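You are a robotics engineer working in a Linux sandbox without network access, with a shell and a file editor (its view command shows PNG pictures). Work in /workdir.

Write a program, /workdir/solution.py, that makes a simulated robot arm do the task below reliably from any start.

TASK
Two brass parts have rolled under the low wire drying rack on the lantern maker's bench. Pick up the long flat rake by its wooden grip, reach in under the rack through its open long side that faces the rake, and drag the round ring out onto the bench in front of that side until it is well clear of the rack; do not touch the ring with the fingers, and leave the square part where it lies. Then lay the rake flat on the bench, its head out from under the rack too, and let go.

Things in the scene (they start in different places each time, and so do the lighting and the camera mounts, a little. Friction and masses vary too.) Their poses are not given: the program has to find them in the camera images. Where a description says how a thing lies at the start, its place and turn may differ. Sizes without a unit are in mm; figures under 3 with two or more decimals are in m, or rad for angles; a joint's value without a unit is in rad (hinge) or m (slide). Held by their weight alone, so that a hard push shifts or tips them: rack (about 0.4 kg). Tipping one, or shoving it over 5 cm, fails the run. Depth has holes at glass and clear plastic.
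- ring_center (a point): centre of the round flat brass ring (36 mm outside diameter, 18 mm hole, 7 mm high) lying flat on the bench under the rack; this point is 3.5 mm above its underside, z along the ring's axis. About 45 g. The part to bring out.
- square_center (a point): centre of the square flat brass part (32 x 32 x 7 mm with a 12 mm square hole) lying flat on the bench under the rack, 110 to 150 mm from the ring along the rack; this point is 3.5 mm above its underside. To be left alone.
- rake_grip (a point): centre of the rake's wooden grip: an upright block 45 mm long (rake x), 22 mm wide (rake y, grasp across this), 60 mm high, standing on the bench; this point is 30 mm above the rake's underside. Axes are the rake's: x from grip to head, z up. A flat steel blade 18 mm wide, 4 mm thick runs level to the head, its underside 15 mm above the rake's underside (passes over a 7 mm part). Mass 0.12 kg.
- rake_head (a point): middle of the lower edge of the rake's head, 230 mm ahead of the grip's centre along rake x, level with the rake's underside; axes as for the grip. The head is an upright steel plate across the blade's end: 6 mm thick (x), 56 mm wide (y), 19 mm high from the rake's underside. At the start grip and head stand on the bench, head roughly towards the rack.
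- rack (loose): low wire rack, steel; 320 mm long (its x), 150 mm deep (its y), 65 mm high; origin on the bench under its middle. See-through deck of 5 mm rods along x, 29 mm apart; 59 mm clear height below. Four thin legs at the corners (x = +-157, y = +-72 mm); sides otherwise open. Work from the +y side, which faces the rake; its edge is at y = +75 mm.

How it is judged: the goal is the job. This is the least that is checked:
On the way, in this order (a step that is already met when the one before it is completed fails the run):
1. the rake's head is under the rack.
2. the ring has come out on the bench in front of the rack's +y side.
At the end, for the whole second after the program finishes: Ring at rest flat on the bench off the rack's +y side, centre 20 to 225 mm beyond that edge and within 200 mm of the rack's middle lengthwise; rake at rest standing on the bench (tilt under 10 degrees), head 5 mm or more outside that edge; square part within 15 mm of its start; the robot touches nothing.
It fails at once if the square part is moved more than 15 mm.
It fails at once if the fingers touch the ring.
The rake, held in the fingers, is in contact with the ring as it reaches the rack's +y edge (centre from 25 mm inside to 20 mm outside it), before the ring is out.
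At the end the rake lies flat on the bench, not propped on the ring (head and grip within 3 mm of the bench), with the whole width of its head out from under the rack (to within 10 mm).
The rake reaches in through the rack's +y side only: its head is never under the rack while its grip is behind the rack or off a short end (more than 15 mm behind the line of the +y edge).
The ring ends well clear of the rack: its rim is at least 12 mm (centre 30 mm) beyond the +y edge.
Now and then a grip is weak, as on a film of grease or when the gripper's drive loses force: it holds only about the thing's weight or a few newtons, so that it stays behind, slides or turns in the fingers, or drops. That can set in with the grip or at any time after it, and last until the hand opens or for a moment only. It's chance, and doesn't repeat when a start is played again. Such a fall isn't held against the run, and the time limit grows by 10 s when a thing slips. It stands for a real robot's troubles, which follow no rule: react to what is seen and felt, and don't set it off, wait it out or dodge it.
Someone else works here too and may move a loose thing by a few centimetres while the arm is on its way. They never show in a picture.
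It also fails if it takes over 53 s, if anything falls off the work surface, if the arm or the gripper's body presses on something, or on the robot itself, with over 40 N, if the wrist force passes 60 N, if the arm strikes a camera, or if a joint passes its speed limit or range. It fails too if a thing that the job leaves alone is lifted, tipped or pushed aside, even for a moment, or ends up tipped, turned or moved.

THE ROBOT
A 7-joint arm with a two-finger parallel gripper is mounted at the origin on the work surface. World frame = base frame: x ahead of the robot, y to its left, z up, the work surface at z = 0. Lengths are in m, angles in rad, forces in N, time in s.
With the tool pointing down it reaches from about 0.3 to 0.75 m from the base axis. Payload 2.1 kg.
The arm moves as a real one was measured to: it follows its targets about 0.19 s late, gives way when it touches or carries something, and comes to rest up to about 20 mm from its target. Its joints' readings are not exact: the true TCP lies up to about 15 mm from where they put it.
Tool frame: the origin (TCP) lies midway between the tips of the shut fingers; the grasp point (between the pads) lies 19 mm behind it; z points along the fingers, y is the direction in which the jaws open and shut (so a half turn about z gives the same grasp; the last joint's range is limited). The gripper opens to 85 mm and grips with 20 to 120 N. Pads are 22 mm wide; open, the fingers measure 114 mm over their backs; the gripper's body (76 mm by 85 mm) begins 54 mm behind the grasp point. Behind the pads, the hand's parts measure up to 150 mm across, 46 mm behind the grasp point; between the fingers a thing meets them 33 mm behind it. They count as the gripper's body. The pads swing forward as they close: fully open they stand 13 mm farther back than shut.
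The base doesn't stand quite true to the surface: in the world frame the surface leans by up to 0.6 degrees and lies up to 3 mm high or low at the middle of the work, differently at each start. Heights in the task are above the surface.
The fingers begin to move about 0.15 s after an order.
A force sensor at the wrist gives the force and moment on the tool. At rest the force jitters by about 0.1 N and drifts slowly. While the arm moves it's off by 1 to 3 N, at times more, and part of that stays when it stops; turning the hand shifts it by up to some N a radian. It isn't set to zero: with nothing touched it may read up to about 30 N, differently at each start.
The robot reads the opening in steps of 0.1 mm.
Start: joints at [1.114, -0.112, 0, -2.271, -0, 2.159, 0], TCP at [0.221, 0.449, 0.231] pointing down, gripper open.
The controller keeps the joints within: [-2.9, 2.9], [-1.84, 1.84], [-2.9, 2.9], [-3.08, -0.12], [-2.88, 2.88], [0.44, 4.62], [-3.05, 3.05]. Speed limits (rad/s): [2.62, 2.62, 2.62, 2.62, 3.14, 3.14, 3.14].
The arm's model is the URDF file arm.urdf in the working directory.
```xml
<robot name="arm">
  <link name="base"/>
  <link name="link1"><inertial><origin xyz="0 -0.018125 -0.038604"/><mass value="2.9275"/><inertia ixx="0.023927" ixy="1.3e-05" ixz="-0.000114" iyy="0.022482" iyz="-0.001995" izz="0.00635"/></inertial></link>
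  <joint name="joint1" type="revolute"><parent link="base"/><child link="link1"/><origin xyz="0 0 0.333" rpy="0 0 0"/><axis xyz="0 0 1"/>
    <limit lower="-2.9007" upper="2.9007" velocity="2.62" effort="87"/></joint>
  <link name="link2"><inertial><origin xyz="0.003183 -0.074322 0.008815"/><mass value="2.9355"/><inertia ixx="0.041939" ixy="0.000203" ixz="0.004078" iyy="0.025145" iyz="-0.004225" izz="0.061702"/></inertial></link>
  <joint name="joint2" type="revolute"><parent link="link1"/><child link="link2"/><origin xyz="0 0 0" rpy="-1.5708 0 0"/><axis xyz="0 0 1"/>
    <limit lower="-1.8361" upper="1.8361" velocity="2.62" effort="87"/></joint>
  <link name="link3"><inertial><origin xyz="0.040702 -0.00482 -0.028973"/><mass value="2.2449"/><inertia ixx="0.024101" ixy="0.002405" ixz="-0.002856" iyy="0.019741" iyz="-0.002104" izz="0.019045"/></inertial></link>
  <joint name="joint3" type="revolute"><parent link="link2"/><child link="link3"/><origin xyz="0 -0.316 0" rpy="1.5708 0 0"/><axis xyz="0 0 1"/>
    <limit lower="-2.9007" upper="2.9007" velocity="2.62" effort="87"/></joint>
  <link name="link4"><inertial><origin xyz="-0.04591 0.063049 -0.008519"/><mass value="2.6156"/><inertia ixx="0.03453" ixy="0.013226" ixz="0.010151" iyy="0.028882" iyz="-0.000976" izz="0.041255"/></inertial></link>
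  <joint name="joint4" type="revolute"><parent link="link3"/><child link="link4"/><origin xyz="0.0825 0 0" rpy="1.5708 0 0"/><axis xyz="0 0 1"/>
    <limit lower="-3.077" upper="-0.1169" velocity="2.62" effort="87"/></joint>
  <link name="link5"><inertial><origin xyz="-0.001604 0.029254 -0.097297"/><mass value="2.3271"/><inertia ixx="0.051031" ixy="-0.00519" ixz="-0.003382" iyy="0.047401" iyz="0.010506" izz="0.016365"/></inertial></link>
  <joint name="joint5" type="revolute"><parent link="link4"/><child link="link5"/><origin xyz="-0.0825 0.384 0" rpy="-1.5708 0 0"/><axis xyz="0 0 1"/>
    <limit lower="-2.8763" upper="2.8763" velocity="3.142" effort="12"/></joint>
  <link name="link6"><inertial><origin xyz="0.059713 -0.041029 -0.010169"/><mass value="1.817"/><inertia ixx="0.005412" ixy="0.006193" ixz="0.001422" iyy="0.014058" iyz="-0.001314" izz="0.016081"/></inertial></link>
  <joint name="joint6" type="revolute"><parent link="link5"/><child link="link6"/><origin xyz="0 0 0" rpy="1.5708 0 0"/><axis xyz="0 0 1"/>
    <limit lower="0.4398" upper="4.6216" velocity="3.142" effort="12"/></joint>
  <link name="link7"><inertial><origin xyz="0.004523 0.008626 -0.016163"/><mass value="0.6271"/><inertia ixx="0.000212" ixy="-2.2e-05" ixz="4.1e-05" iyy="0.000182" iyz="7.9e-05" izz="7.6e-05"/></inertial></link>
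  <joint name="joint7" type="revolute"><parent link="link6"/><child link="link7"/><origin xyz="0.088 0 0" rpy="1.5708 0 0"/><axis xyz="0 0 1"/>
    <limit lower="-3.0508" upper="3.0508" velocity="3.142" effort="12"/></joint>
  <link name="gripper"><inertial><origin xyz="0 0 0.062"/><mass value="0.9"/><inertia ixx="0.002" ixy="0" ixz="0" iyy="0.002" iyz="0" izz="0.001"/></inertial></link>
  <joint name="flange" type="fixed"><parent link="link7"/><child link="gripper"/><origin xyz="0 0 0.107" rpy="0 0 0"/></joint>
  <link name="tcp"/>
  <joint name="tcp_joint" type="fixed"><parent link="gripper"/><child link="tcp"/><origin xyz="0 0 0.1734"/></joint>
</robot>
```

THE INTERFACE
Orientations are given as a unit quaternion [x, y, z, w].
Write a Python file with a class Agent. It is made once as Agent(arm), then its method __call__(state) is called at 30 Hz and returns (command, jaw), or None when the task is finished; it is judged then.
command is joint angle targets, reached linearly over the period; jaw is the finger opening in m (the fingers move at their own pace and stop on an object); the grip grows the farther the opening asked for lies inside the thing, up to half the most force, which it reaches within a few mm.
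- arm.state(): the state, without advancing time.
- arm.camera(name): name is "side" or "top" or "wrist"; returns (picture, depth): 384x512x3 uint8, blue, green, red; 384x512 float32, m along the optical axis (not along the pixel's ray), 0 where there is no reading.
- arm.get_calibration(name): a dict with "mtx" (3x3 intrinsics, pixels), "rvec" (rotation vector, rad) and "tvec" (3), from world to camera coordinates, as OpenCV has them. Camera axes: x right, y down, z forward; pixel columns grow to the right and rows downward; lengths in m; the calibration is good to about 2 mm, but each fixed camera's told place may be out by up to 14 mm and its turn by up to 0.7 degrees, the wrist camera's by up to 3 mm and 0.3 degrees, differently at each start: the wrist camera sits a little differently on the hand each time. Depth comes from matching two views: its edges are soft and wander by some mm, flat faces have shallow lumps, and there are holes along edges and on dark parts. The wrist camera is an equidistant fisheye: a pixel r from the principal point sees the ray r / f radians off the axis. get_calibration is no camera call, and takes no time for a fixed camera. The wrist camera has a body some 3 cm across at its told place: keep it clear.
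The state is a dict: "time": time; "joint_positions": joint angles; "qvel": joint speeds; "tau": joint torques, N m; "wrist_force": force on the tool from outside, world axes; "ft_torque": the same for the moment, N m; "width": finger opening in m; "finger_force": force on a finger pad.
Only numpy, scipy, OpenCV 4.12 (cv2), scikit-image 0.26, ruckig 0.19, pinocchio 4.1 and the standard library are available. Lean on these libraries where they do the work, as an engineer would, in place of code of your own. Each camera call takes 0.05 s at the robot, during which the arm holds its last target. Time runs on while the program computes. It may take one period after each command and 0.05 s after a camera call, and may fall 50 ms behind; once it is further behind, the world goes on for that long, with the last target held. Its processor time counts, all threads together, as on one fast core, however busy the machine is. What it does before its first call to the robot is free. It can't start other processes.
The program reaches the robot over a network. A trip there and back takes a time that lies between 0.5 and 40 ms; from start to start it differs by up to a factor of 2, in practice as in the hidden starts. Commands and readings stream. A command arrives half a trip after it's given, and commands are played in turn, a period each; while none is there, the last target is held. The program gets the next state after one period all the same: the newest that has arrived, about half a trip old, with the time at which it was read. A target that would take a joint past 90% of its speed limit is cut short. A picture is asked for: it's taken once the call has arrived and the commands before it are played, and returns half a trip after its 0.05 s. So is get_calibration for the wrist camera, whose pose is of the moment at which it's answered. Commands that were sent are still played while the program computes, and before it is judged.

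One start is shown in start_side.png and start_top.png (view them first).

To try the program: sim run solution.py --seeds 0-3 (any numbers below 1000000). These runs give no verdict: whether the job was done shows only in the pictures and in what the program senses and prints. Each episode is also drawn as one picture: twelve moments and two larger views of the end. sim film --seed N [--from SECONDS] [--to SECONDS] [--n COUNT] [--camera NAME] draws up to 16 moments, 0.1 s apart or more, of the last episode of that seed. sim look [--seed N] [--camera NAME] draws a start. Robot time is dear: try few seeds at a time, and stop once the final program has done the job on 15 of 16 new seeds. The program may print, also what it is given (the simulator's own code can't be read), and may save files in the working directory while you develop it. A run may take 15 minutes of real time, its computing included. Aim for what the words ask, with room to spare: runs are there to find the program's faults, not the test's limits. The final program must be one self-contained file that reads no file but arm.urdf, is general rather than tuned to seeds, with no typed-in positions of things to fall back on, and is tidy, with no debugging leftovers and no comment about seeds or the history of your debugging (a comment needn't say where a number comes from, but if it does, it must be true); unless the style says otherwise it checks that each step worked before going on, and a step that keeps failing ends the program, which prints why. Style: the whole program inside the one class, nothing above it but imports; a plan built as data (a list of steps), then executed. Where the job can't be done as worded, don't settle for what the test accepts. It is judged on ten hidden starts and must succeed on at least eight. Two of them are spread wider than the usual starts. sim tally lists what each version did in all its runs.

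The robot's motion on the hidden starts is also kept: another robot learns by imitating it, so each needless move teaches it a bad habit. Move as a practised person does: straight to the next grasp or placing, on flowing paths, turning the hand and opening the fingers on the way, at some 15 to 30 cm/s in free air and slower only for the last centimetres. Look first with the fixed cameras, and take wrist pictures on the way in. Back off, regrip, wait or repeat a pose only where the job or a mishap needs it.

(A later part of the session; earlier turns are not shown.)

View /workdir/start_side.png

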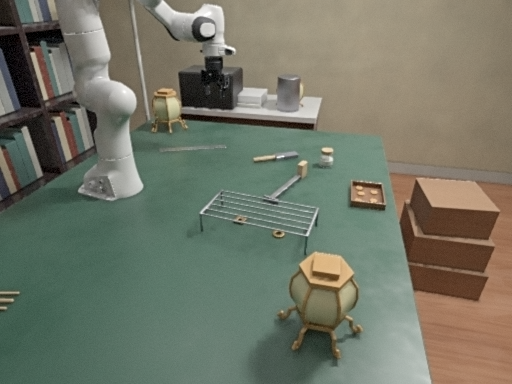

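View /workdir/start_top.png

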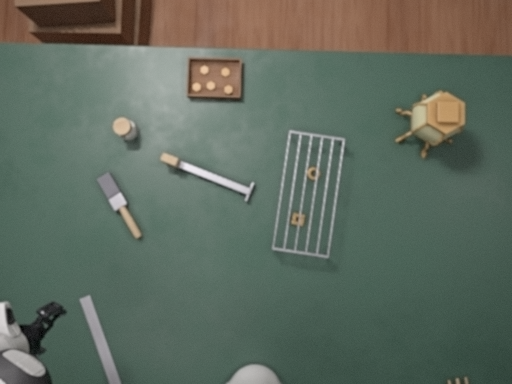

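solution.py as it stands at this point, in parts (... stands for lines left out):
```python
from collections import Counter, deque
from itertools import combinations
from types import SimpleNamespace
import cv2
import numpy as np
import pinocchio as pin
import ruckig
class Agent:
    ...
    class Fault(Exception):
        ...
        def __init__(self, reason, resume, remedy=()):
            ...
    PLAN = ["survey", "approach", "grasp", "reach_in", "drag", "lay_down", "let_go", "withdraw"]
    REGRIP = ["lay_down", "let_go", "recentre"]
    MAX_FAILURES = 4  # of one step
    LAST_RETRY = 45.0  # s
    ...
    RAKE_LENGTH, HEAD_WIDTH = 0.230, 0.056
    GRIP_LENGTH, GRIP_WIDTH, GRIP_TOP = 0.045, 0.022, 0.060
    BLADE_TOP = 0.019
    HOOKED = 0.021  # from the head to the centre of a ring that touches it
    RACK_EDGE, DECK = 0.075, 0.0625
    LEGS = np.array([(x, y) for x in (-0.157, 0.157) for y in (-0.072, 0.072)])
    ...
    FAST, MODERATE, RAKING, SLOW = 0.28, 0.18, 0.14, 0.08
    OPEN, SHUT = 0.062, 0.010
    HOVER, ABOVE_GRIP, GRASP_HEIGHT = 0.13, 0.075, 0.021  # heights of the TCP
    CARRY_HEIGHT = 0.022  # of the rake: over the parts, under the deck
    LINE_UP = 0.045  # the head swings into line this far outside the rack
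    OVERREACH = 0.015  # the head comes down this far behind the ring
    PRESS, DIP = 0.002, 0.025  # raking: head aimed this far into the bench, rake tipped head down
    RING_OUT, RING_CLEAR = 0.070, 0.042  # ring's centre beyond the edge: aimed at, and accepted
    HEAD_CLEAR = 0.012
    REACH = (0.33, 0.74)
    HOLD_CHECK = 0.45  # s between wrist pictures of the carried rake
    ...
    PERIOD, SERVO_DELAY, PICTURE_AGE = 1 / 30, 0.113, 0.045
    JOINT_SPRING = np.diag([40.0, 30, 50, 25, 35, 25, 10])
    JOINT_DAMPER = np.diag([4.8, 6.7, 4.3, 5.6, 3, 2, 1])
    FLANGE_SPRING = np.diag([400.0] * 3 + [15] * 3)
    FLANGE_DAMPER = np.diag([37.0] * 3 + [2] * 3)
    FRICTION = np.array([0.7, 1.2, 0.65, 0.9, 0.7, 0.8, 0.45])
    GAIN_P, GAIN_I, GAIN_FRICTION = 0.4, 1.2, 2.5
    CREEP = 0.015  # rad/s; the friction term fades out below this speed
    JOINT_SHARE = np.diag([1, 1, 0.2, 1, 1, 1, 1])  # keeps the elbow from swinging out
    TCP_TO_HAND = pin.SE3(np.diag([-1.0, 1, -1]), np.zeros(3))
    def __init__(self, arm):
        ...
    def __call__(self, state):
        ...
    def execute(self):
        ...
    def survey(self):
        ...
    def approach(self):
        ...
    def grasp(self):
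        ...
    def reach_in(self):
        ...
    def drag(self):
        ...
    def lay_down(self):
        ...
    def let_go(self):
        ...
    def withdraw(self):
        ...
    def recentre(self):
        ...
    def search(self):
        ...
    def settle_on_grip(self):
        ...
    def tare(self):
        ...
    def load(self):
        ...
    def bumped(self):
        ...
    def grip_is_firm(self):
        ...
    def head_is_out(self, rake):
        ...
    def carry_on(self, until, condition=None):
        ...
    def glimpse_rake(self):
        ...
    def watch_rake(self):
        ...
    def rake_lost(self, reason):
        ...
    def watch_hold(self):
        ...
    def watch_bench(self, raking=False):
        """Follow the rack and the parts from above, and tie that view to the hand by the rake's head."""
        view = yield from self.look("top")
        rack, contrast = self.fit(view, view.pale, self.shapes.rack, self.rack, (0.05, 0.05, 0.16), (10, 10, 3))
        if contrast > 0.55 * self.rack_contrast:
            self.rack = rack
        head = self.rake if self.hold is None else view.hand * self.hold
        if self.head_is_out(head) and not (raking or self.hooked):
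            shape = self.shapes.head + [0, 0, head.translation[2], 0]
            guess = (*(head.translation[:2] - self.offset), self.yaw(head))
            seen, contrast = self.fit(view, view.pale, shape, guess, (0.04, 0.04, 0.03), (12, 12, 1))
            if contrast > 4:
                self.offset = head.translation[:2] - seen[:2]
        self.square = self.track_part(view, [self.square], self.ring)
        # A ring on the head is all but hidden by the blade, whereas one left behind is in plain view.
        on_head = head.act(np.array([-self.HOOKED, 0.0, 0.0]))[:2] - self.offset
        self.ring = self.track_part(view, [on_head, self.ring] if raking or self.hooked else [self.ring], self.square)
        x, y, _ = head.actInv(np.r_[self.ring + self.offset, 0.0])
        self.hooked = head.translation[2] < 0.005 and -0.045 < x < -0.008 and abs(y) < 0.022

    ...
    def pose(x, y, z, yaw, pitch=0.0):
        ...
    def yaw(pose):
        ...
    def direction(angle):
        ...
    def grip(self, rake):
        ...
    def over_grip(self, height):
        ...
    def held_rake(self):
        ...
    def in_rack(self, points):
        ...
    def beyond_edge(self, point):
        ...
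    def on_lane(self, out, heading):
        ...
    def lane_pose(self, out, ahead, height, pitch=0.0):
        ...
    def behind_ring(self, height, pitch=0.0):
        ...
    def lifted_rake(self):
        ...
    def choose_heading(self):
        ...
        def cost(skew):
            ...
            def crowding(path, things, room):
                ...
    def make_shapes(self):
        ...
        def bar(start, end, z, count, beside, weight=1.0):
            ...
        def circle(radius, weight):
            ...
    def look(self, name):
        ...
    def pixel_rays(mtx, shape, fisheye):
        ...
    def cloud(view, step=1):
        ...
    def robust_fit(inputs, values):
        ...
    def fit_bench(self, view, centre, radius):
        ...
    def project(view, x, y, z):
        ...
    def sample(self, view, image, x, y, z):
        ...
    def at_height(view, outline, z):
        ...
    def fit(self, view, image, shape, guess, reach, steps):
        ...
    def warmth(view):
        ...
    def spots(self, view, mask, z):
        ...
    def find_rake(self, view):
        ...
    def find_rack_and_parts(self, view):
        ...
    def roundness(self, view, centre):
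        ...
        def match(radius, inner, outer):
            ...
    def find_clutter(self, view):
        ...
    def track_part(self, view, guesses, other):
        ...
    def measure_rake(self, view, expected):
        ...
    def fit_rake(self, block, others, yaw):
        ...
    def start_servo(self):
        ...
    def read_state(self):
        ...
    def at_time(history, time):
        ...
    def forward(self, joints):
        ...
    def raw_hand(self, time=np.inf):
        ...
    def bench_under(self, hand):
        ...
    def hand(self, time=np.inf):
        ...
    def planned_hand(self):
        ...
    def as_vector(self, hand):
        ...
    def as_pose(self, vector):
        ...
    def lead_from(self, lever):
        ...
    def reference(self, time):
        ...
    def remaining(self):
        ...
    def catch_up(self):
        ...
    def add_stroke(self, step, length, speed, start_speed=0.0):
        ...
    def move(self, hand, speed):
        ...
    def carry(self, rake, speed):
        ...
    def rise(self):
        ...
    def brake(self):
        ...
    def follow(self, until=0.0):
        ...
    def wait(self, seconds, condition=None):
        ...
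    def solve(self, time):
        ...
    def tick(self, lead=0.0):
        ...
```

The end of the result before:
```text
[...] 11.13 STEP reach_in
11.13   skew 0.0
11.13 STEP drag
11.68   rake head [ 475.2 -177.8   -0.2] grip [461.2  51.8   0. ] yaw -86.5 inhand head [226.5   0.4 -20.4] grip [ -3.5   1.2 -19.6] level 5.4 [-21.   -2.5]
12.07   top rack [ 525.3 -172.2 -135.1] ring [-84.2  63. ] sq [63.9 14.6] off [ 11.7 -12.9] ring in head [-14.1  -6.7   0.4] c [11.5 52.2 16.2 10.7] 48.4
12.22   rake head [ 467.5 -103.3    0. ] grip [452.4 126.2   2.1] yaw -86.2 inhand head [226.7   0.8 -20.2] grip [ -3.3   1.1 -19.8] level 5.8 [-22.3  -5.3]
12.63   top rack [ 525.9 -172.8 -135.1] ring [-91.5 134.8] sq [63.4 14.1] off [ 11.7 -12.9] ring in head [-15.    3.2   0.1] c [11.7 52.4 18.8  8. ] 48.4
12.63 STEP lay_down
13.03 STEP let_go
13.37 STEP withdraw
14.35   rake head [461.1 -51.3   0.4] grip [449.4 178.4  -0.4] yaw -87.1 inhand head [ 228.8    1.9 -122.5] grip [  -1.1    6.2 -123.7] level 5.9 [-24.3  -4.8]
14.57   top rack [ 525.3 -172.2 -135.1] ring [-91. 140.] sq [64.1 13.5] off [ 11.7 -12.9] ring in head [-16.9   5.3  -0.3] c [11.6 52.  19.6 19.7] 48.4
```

```bash
cd /workdir; sed -i 's/-0.045 < x < -0.008/-0.045 < x < -0.005/' solution.py; sed -n 1,400p solution.py
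```

```bash
cd /workdir; sim run solution.py --seeds 1000-1007 | tee f1.txt | grep -v printed
```

```text
from collections import Counter, deque
from itertools import combinations
from types import SimpleNamespace

import cv2
import numpy as np
import pinocchio as pin
import ruckig


class Agent:
    """Rakes the brass ring out from under the wire rack.

    Poses are in the bench frame (z = 0 on the surface). The hand's frame is at the TCP and the
    rake's at the lower edge of its head; both have x towards the head and z up.
    """

    class Fault(Exception):
        """A step did not work; remedy lists the steps to do before the plan goes on at resume."""

        def __init__(self, reason, resume, remedy=()):
            super().__init__(reason)
            self.resume, self.remedy = resume, list(remedy)

    PLAN = ["survey", "approach", "grasp", "reach_in", "drag", "lay_down", "let_go", "withdraw"]
    REGRIP = ["lay_down", "let_go", "recentre"]
    MAX_FAILURES = 4  # of one step
    LAST_RETRY = 45.0  # s

    # The things
    RAKE_LENGTH, HEAD_WIDTH = 0.230, 0.056
    GRIP_LENGTH, GRIP_WIDTH, GRIP_TOP = 0.045, 0.022, 0.060
    BLADE_TOP = 0.019
    HOOKED = 0.021  # from the head to the centre of a ring that touches it
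    RACK_EDGE, DECK = 0.075, 0.0625
    LEGS = np.array([(x, y) for x in (-0.157, 0.157) for y in (-0.072, 0.072)])

    # The motion
    FAST, MODERATE, RAKING, SLOW = 0.28, 0.18, 0.14, 0.08
    OPEN, SHUT = 0.062, 0.010
    HOVER, ABOVE_GRIP, GRASP_HEIGHT = 0.13, 0.075, 0.021  # heights of the TCP
    CARRY_HEIGHT = 0.022  # of the rake: over the parts, under the deck
    LINE_UP = 0.045  # the head swings into line this far outside the rack
    OVERREACH = 0.015  # the head comes down this far behind the ring
    PRESS, DIP = 0.002, 0.025  # raking: head aimed this far into the bench, rake tipped head down
    RING_OUT, RING_CLEAR = 0.070, 0.042  # ring's centre beyond the edge: aimed at, and accepted
    HEAD_CLEAR = 0.012
    REACH = (0.33, 0.74)
    HOLD_CHECK = 0.45  # s between wrist pictures of the carried rake

    # A model of the arm's servo: a delay, springs and dampers at the joints and the flange, friction
    PERIOD, SERVO_DELAY, PICTURE_AGE = 1 / 30, 0.113, 0.045
    JOINT_SPRING = np.diag([40.0, 30, 50, 25, 35, 25, 10])
    JOINT_DAMPER = np.diag([4.8, 6.7, 4.3, 5.6, 3, 2, 1])
    FLANGE_SPRING = np.diag([400.0] * 3 + [15] * 3)
    FLANGE_DAMPER = np.diag([37.0] * 3 + [2] * 3)
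    FRICTION = np.array([0.7, 1.2, 0.65, 0.9, 0.7, 0.8, 0.45])
    GAIN_P, GAIN_I, GAIN_FRICTION = 0.4, 1.2, 2.5
    CREEP = 0.015  # rad/s; the friction term fades out below this speed
    JOINT_SHARE = np.diag([1, 1, 0.2, 1, 1, 1, 1])  # keeps the elbow from swinging out
    TCP_TO_HAND = pin.SE3(np.diag([-1.0, 1, -1]), np.zeros(3))

    def __init__(self, arm):
        cv2.setNumThreads(1)
        self.arm = arm
        self.model = pin.buildModelFromUrdf("arm.urdf")
        self.data = self.model.createData()
        self.tcp, self.flange = self.model.getFrameId("tcp"), self.model.getFrameId("gripper")
        self.shapes = self.make_shapes()
        self.rays = {}
        self.jaw = self.OPEN
        self.trip = 0.02  # network round trip
        self.tilt, self.level = np.eye(3), 0.0  # the bench as the arm's readings have it
        self.offset = np.zeros(2)  # from the top camera's positions to the hand's
        self.hold = None  # the rake in the hand's frame
        self.lever = 0.0
        self.touching = False  # the rake is in the fingers and on the bench
        self.hooked = False  # the head was last seen low, with the ring just inside it
        self.program = self.execute()

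    def __call__(self, state):
        self.state = state
        return next(self.program, None)

    # ---------------------------------------------------------------- the plan and its steps

    def execute(self):
        self.start_servo()
        steps, failures = list(self.PLAN), Counter()
        while steps:
            step = steps.pop(0)
            try:
                yield from getattr(self, step)()
            except self.Fault as fault:
                print(f"{self.state['time']:.1f} s, {step}: {fault}")
                failures[step] += 1
                self.brake()
                yield from self.follow()
                if failures[step] == self.MAX_FAILURES or self.state["time"] > self.LAST_RETRY:
                    print(f"Giving up: {step} did not work ({fault}).")
                    return
                steps = fault.remedy + self.PLAN[self.PLAN.index(fault.resume):]
        print(f"Done: the ring's centre is {1000 * self.beyond_edge(self.ring):.0f} mm beyond the rack's edge.")

    def survey(self):
        """Find everything with the top camera."""
        view = yield from self.look("top")
        self.rake = self.find_rake(view)
        self.rack, parts = self.find_rack_and_parts(view)
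        self.square, self.ring = sorted(parts, key=lambda centre: self.roundness(view, centre))
        self.clutter = self.find_clutter(view)

    def approach(self):
        """Bring the open fingers down around the grip, correcting by wrist pictures on the way."""
        if self.hand().translation[2] < self.ABOVE_GRIP:
            self.rise()
            yield from self.follow(until=0.3)
        self.move(self.over_grip(self.HOVER), self.FAST)
        yield from self.follow(until=0.8)
        if not (yield from self.glimpse_rake()):
            yield from self.follow(until=0.1)
            yield from self.watch_rake()
        self.move(self.over_grip(self.HOVER), self.FAST)
        yield from self.follow(until=0.6)
        self.move(self.over_grip(self.GRASP_HEIGHT), self.MODERATE)
        yield from self.wait(0.15)
        yield from self.wait(1.0, lambda: self.hand().translation[2] < self.HOVER)
        aimed_at = self.over_grip(0.0)
        yield from self.watch_rake()
        shift = aimed_at.inverse() * self.over_grip(0.0)
        if np.linalg.norm(shift.translation) > 0.012 or abs(self.yaw(shift)) > 0.15:
            self.brake()
            self.move(self.over_grip(max(self.planned_hand().translation[2], self.ABOVE_GRIP)), self.MODERATE)
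            yield from self.follow(until=0.2)
        yield from self.settle_on_grip()

    def grasp(self):
        """Close on the grip and note how the rake sits in the hand."""
        self.jaw = self.SHUT
        yield from self.wait(0.25)
        self.touching = True
        yield from self.watch_bench()
        yield from self.wait(0.6, self.grip_is_firm)
        view = yield from self.glimpse_rake()
        if not view or abs(self.state["width"] - self.GRIP_WIDTH) > 0.005:
            raise self.Fault("the fingers missed the grip", "approach", ["let_go"])
        if not self.grip_is_firm():
            raise self.Fault("the grip is slack", "grasp", ["let_go"])
        self.hold = self.first_hold = view.hand.inverse() * self.rake
        self.hold_check_due = self.clock + self.HOLD_CHECK
        self.lead_from(self.RAKE_LENGTH)

    def reach_in(self):
        """Lift the rake, swing it into line and carry its head in over the ring."""
        self.choose_heading()
        self.tare()
        if self.hooked:
            return
        self.touching = False
        lifted = self.lifted_rake()
        self.carry(lifted, self.MODERATE)
        yield from self.carry_on(until=0.35)
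        out = self.beyond_edge(lifted.translation[:2] - self.offset)
        if out > 0:
            self.carry(self.lane_pose(min(out, self.LINE_UP), 0.0, self.CARRY_HEIGHT), self.FAST)
            yield from self.carry_on(until=min(0.55, self.remaining() - 0.15))
            yield from self.watch_bench()
        else:
            yield from self.carry_on(until=0.15)
        for _ in range(3):
            self.carry(self.behind_ring(self.CARRY_HEIGHT), self.MODERATE)
            aimed_at = self.ring + self.offset
            yield from self.carry_on(until=0.7)
            yield from self.watch_bench()
            yield from self.carry_on(until=0.25)
            if np.linalg.norm(self.ring + self.offset - aimed_at) < 0.01:
                return
            self.choose_heading()
        raise self.Fault("the ring does not stay where it was seen", "reach_in")

    def drag(self):
        """Set the head down behind the ring and draw it out."""
        if not self.hooked:
            self.carry(self.behind_ring(-self.PRESS, self.DIP), self.SLOW)
            yield from self.carry_on(until=-0.3, condition=lambda: self.held_rake().translation[2] < 0.004)
        self.touching = True
        out = max(self.RING_OUT, self.beyond_edge(self.ring))
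        self.carry(self.lane_pose(out, self.HOOKED, -self.PRESS, self.DIP), self.RAKING)
        for until in (0.7, 0.15) if self.remaining() > 1.2 else (0.1,):
            yield from self.carry_on(until)
            yield from self.watch_bench(raking=True)
            if not self.hooked:
                yield from self.watch_hold()
                raise self.Fault("the ring is not following the head", "reach_in")

    def lay_down(self):
        """Lower the rake until it stands on the bench."""
        self.touching = True
        head = self.planned_hand() * self.hold
        self.tare()
        self.carry(self.pose(*head.translation[:2], -0.001, self.yaw(head)), self.SLOW)
        yield from self.wait(self.remaining() + 0.1, lambda: self.load()[2] > 6)
        self.brake()
        self.rake = self.held_rake()

    def let_go(self):
        """Open the fingers."""
        self.jaw, self.hold = self.OPEN, None
        yield from self.wait(1.0, lambda: self.state["width"] > self.GRIP_WIDTH + 0.02)
        self.touching = False
        if self.state["width"] < self.GRIP_WIDTH + 0.01:
            raise self.Fault("the fingers do not open", "approach", ["let_go"])

    def withdraw(self):
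        """Lift the hand clear and check the result."""
        self.rise()
        yield from self.follow(until=0.2)
        yield from self.watch_rake()
        yield from self.follow()
        yield from self.watch_bench()
        if self.beyond_edge(self.ring) < self.RING_CLEAR:
            raise self.Fault("the ring is not clear of the rack", "approach")
        if not self.head_is_out(self.rake):
            raise self.Fault("the rake's head is still under the rack", "approach")
        if self.rake.translation[2] > 0.0045:
            raise self.Fault("the rake's head is propped up", "approach")

    def recentre(self):
        """After a slip, bring the open fingers back to the middle of the grip."""
        view = yield from self.glimpse_rake()
        if not view:
            raise self.Fault("the rake is out of sight", "approach")
        error = view.hand.inverse() * self.over_grip(self.GRASP_HEIGHT)
        if abs(error.translation[1]) > 0.012 or abs(self.yaw(error)) > 0.25:
            raise self.Fault("the grip is no longer between the fingers", "approach")
        yield from self.settle_on_grip()

    def search(self):
        """Take the hand out of the top camera's view and find the rake anew."""
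        self.lead_from(0.0)
        self.move(self.home, self.FAST)
        yield from self.follow()
        view = yield from self.look("top")
        self.rake = self.pose(*self.offset, 0.0, 0.0) * self.find_rake(view)

    def settle_on_grip(self):
        self.tare()
        self.move(self.over_grip(self.GRASP_HEIGHT), self.MODERATE)
        yield from self.wait(self.remaining() - 0.15, self.bumped)
        if self.bumped():
            raise self.Fault("the fingers ran into something", "approach")

    # ---------------------------------------------------------------- checks

    def tare(self):
        self.unloaded = np.array(self.state["wrist_force"])

    def load(self):
        return self.state["wrist_force"] - self.unloaded

    def bumped(self):
        return np.linalg.norm(self.load()) > 15

    def grip_is_firm(self):
        return self.state["finger_force"] > 20

    def head_is_out(self, rake):
        corners = [rake.act(np.array([0.0, side * self.HEAD_WIDTH / 2, 0.0]))[:2] for side in (-1, 1)]
        return min(self.beyond_edge(corner - self.offset) for corner in corners) > self.HEAD_CLEAR

    def carry_on(self, until, condition=None):
        """Like follow, with the rake in the fingers: keeps feeling and looking for bumps and slips."""
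        end = self.clock + self.remaining() - until
        while self.clock < end and not (condition and condition()):
            yield from self.tick()
            if self.bumped():
                raise self.Fault("the rake ran into something", "grasp", self.REGRIP)
            if self.state["width"] < self.GRIP_WIDTH - 0.005:
                raise self.rake_lost("the rake left the fingers")
            if not self.grip_is_firm():
                self.hold_check_due = min(self.hold_check_due, self.clock + 0.06)
            if self.clock >= self.hold_check_due:
                yield from self.watch_hold()

    def glimpse_rake(self):
        """Update the standing rake's pose from the wrist; returns the view, or None if the rake is not in it."""
        view = yield from self.look("wrist")
        seen = self.measure_rake(view, self.rake)
        if seen is None:
            return None
        self.rake = seen
        return view

    def watch_rake(self):
        if not (yield from self.glimpse_rake()):
            raise self.Fault("the wrist camera does not find the rake", "approach", ["search"])

    def rake_lost(self, reason):
        """The fault for a rake that left the hand somewhere between its last sighting and here."""
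        self.rake = pin.SE3.Interpolate(self.rake, self.held_rake(), 0.5)
        return self.Fault(reason, "grasp", ["let_go", "recentre"])

    def watch_hold(self):
        """See from the wrist whether the rake has slid or turned in the fingers."""
        view = yield from self.look("wrist")
        self.hold_check_due = self.clock + self.HOLD_CHECK
        seen = self.measure_rake(view, view.hand * self.hold)
        if seen is None:
            raise self.rake_lost("the rake is no longer seen in the hand")
        self.rake, self.hold = seen, view.hand.inverse() * seen
        if self.hooked and self.head_is_out(seen * self.pose(0.01, 0, 0, 0)):
            return  # the ring is out already, so a slip would be no reason to grip again
        slide, _, sink = np.abs(self.grip(self.hold) - self.grip(self.first_hold))
        droop = abs(self.hold.translation[2] - self.first_hold.translation[2])
        if slide > 0.008 or (max(sink, droop) > 0.007 and not self.touching):
            raise self.Fault("the rake slipped in the fingers", "grasp", self.REGRIP)
        if not self.grip_is_firm():
            raise self.Fault("the grip went slack", "grasp", self.REGRIP)

    def watch_bench(self, raking=False):
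        """Follow the rack and the parts from above, and tie that view to the hand by the rake's head."""
        view = yield from self.look("top")
        rack, contrast = self.fit(view, view.pale, self.shapes.rack, self.rack, (0.05, 0.05, 0.16), (10, 10, 3))
        if contrast > 0.55 * self.rack_contrast:
            self.rack = rack
        head = self.rake if self.hold is None else view.hand * self.hold
        if self.head_is_out(head) and not (raking or self.hooked):
            shape = self.shapes.head + [0, 0, head.translation[2], 0]
            guess = (*(head.translation[:2] - self.offset), self.yaw(head))
            seen, contrast = self.fit(view, view.pale, shape, guess, (0.04, 0.04, 0.03), (12, 12, 1))
            if contrast > 4:
                self.offset = head.translation[:2] - seen[:2]
        self.square = self.track_part(view, [self.square], self.ring)
        # A ring on the head is all but hidden by the blade, whereas one left behind is in plain view.
        on_head = head.act(np.array([-self.HOOKED, 0.0, 0.0]))[:2] - self.offset
        self.ring = self.track_part(view, [on_head, self.ring] if raking or self.hooked else [self.ring], self.square)
        x, y, _ = head.actInv(np.r_[self.ring + self.offset, 0.0])
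        self.hooked = head.translation[2] < 0.005 and -0.045 < x < -0.005 and abs(y) < 0.022

    # ---------------------------------------------------------------- geometry

    @staticmethod
    def pose(x, y, z, yaw, pitch=0.0):
        return pin.SE3(pin.rpy.rpyToMatrix(0.0, float(pitch), float(yaw)), np.array([x, y, z], float))

    @staticmethod
    def yaw(pose):
        return np.arctan2(pose.rotation[1, 0], pose.rotation[0, 0])

    @staticmethod
    def direction(angle):
        return np.array([np.cos(angle), np.sin(angle)])

    def grip(self, rake):
        """The middle of the grip's underside."""
        return rake.act(np.array([-self.RAKE_LENGTH, 0.0, 0.0]))

    def over_grip(self, height):
        return self.pose(*self.grip(self.rake)[:2], height, self.yaw(self.rake))

    def held_rake(self):
        return self.hand() * self.hold

    def in_rack(self, points):
        axes = np.array([self.direction(self.rack[2]), self.direction(self.rack[2] + np.pi / 2)])
        return (points - self.rack[:2]) @ axes.T

    def beyond_edge(self, point):
        return self.in_rack(point)[1] - self.RACK_EDGE

    def on_lane(self, out, heading):
        """Where the ring will be, drawn back along a heading until it is out beyond the edge."""
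        outward = np.sin(self.rack[2] - heading)
        return self.ring - self.direction(heading) * (out - self.beyond_edge(self.ring)) / outward

    def lane_pose(self, out, ahead, height, pitch=0.0):
        """The rake on the ring's way out, its head ahead of the point that lies out beyond the edge."""
        place = self.on_lane(out, self.heading) + ahead * self.direction(self.heading)
        return self.pose(*(place + self.offset), height, self.heading, pitch)

    def behind_ring(self, height, pitch=0.0):
        """The rake with its head past the ring, though never so far in that the grip meets the rack."""
        out = self.beyond_edge(self.ring)
        room = self.beyond_edge(self.ring - (self.RAKE_LENGTH - self.HOOKED) * self.direction(self.heading)) - 0.03
        if room < 0.003:
            raise self.Fault("the ring is beyond the rake's reach", "reach_in")
        return self.lane_pose(out, self.HOOKED + min(self.OVERREACH, room), height, pitch)

    def lifted_rake(self):
        """The held rake at carrying height, and drawn back if a leg of the rack could be in its way."""
        rake = self.held_rake()
        along, across = self.in_rack(rake.translation[:2] - self.offset)
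        back = max(0.0, self.RACK_EDGE + self.LINE_UP - across) if abs(along) > 0.115 else 0.0
        place = rake.translation[:2] + back * self.direction(self.rack[2] + np.pi / 2)
        return self.pose(*place, self.CARRY_HEIGHT, self.yaw(rake))

    def choose_heading(self):
        """Rake square to the rack, or as little askew as legs, square part, clutter and reach allow."""
        def cost(skew):
            heading = self.rack[2] - np.pi / 2 + skew
```

```text
seed 1000: ran (11.32 s, 0.23 s of it while the program computed)
  peaks (forces smoothed over 0.04 s; joint_speed as a share of its limit): {'wrist_N': 4.45, 'joint_speed': 0.31}; upsets: ['rake was moved 30 mm at 2.0 s']
    Done: the ring's centre is 67 mm beyond the rack's edge.
seed 1001: ran (11.88 s, 0.17 s of it while the program computed)
  peaks (forces smoothed over 0.04 s; joint_speed as a share of its limit): {'wrist_N': 4.55, 'joint_speed': 0.3}; upsets: ['rake was moved 31 mm at 1.7 s']
    Done: the ring's centre is 68 mm beyond the rack's edge.
seed 1002: ran (14.57 s, 0.21 s of it while the program computed)
  peaks (forces smoothed over 0.04 s; joint_speed as a share of its limit): {'wrist_N': 11.57, 'joint_speed': 0.31}
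    5.4 s, reach_in: the rake slipped in the fingers
    Done: the ring's centre is 66 mm beyond the rack's edge.
seed 1003: ran (11.46 s, 0.23 s of it while the program computed)
  peaks (forces smoothed over 0.04 s; joint_speed as a share of its limit): {'wrist_N': 3.73, 'joint_speed': 0.32}; upsets: ['rake was moved 34 mm at 1.8 s']
    Done: the ring's centre is 67 mm beyond the rack's edge.
seed 1004: ran (10.96 s, 0.09 s of it while the program computed)
  peaks (forces smoothed over 0.04 s; joint_speed as a share of its limit): {'wrist_N': 4.08, 'joint_speed': 0.31}; upsets: ['rake was moved 32 mm at 1.6 s']
    Done: the ring's centre is 65 mm beyond the rack's edge.
seed 1005: ran (10.61 s, 0.16 s of it while the program computed)
  peaks (forces smoothed over 0.04 s; joint_speed as a share of its limit): {'wrist_N': 4.34, 'joint_speed': 0.35}
    Done: the ring's centre is 64 mm beyond the rack's edge.
seed 1006: ran (11.34 s, 0.18 s of it while the program computed)
  peaks (forces smoothed over 0.04 s; joint_speed as a share of its limit): {'wrist_N': 3.6, 'joint_speed': 0.3}; upsets: ['rake was moved 27 mm at 1.6 s']
    Done: the ring's centre is 69 mm beyond the rack's edge.
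seed 1007: ran (10.87 s, 0.12 s of it while the program computed)
  peaks (forces smoothed over 0.04 s; joint_speed as a share of its limit): {'wrist_N': 4.34, 'joint_speed': 0.38}; upsets: ['rake was moved 19 mm at 1.2 s']
    Done: the ring's centre is 68 mm beyond the rack's edge.
seed 1000 drawn, picture: /workdir/pics/film_43_1000.png
seed 1001 drawn, picture: /workdir/pics/film_43_1001.png
seed 1002 drawn, picture: /workdir/pics/film_43_1002.png
seed 1003 drawn, picture: /workdir/pics/film_43_1003.png
seed 1004 drawn, picture: /workdir/pics/film_43_1004.png
seed 1005 drawn, picture: /workdir/pics/film_43_1005.png
seed 1006 drawn, picture: /workdir/pics/film_43_1006.png
seed 1007 drawn, picture: /workdir/pics/film_43_1007.png
8 run
```

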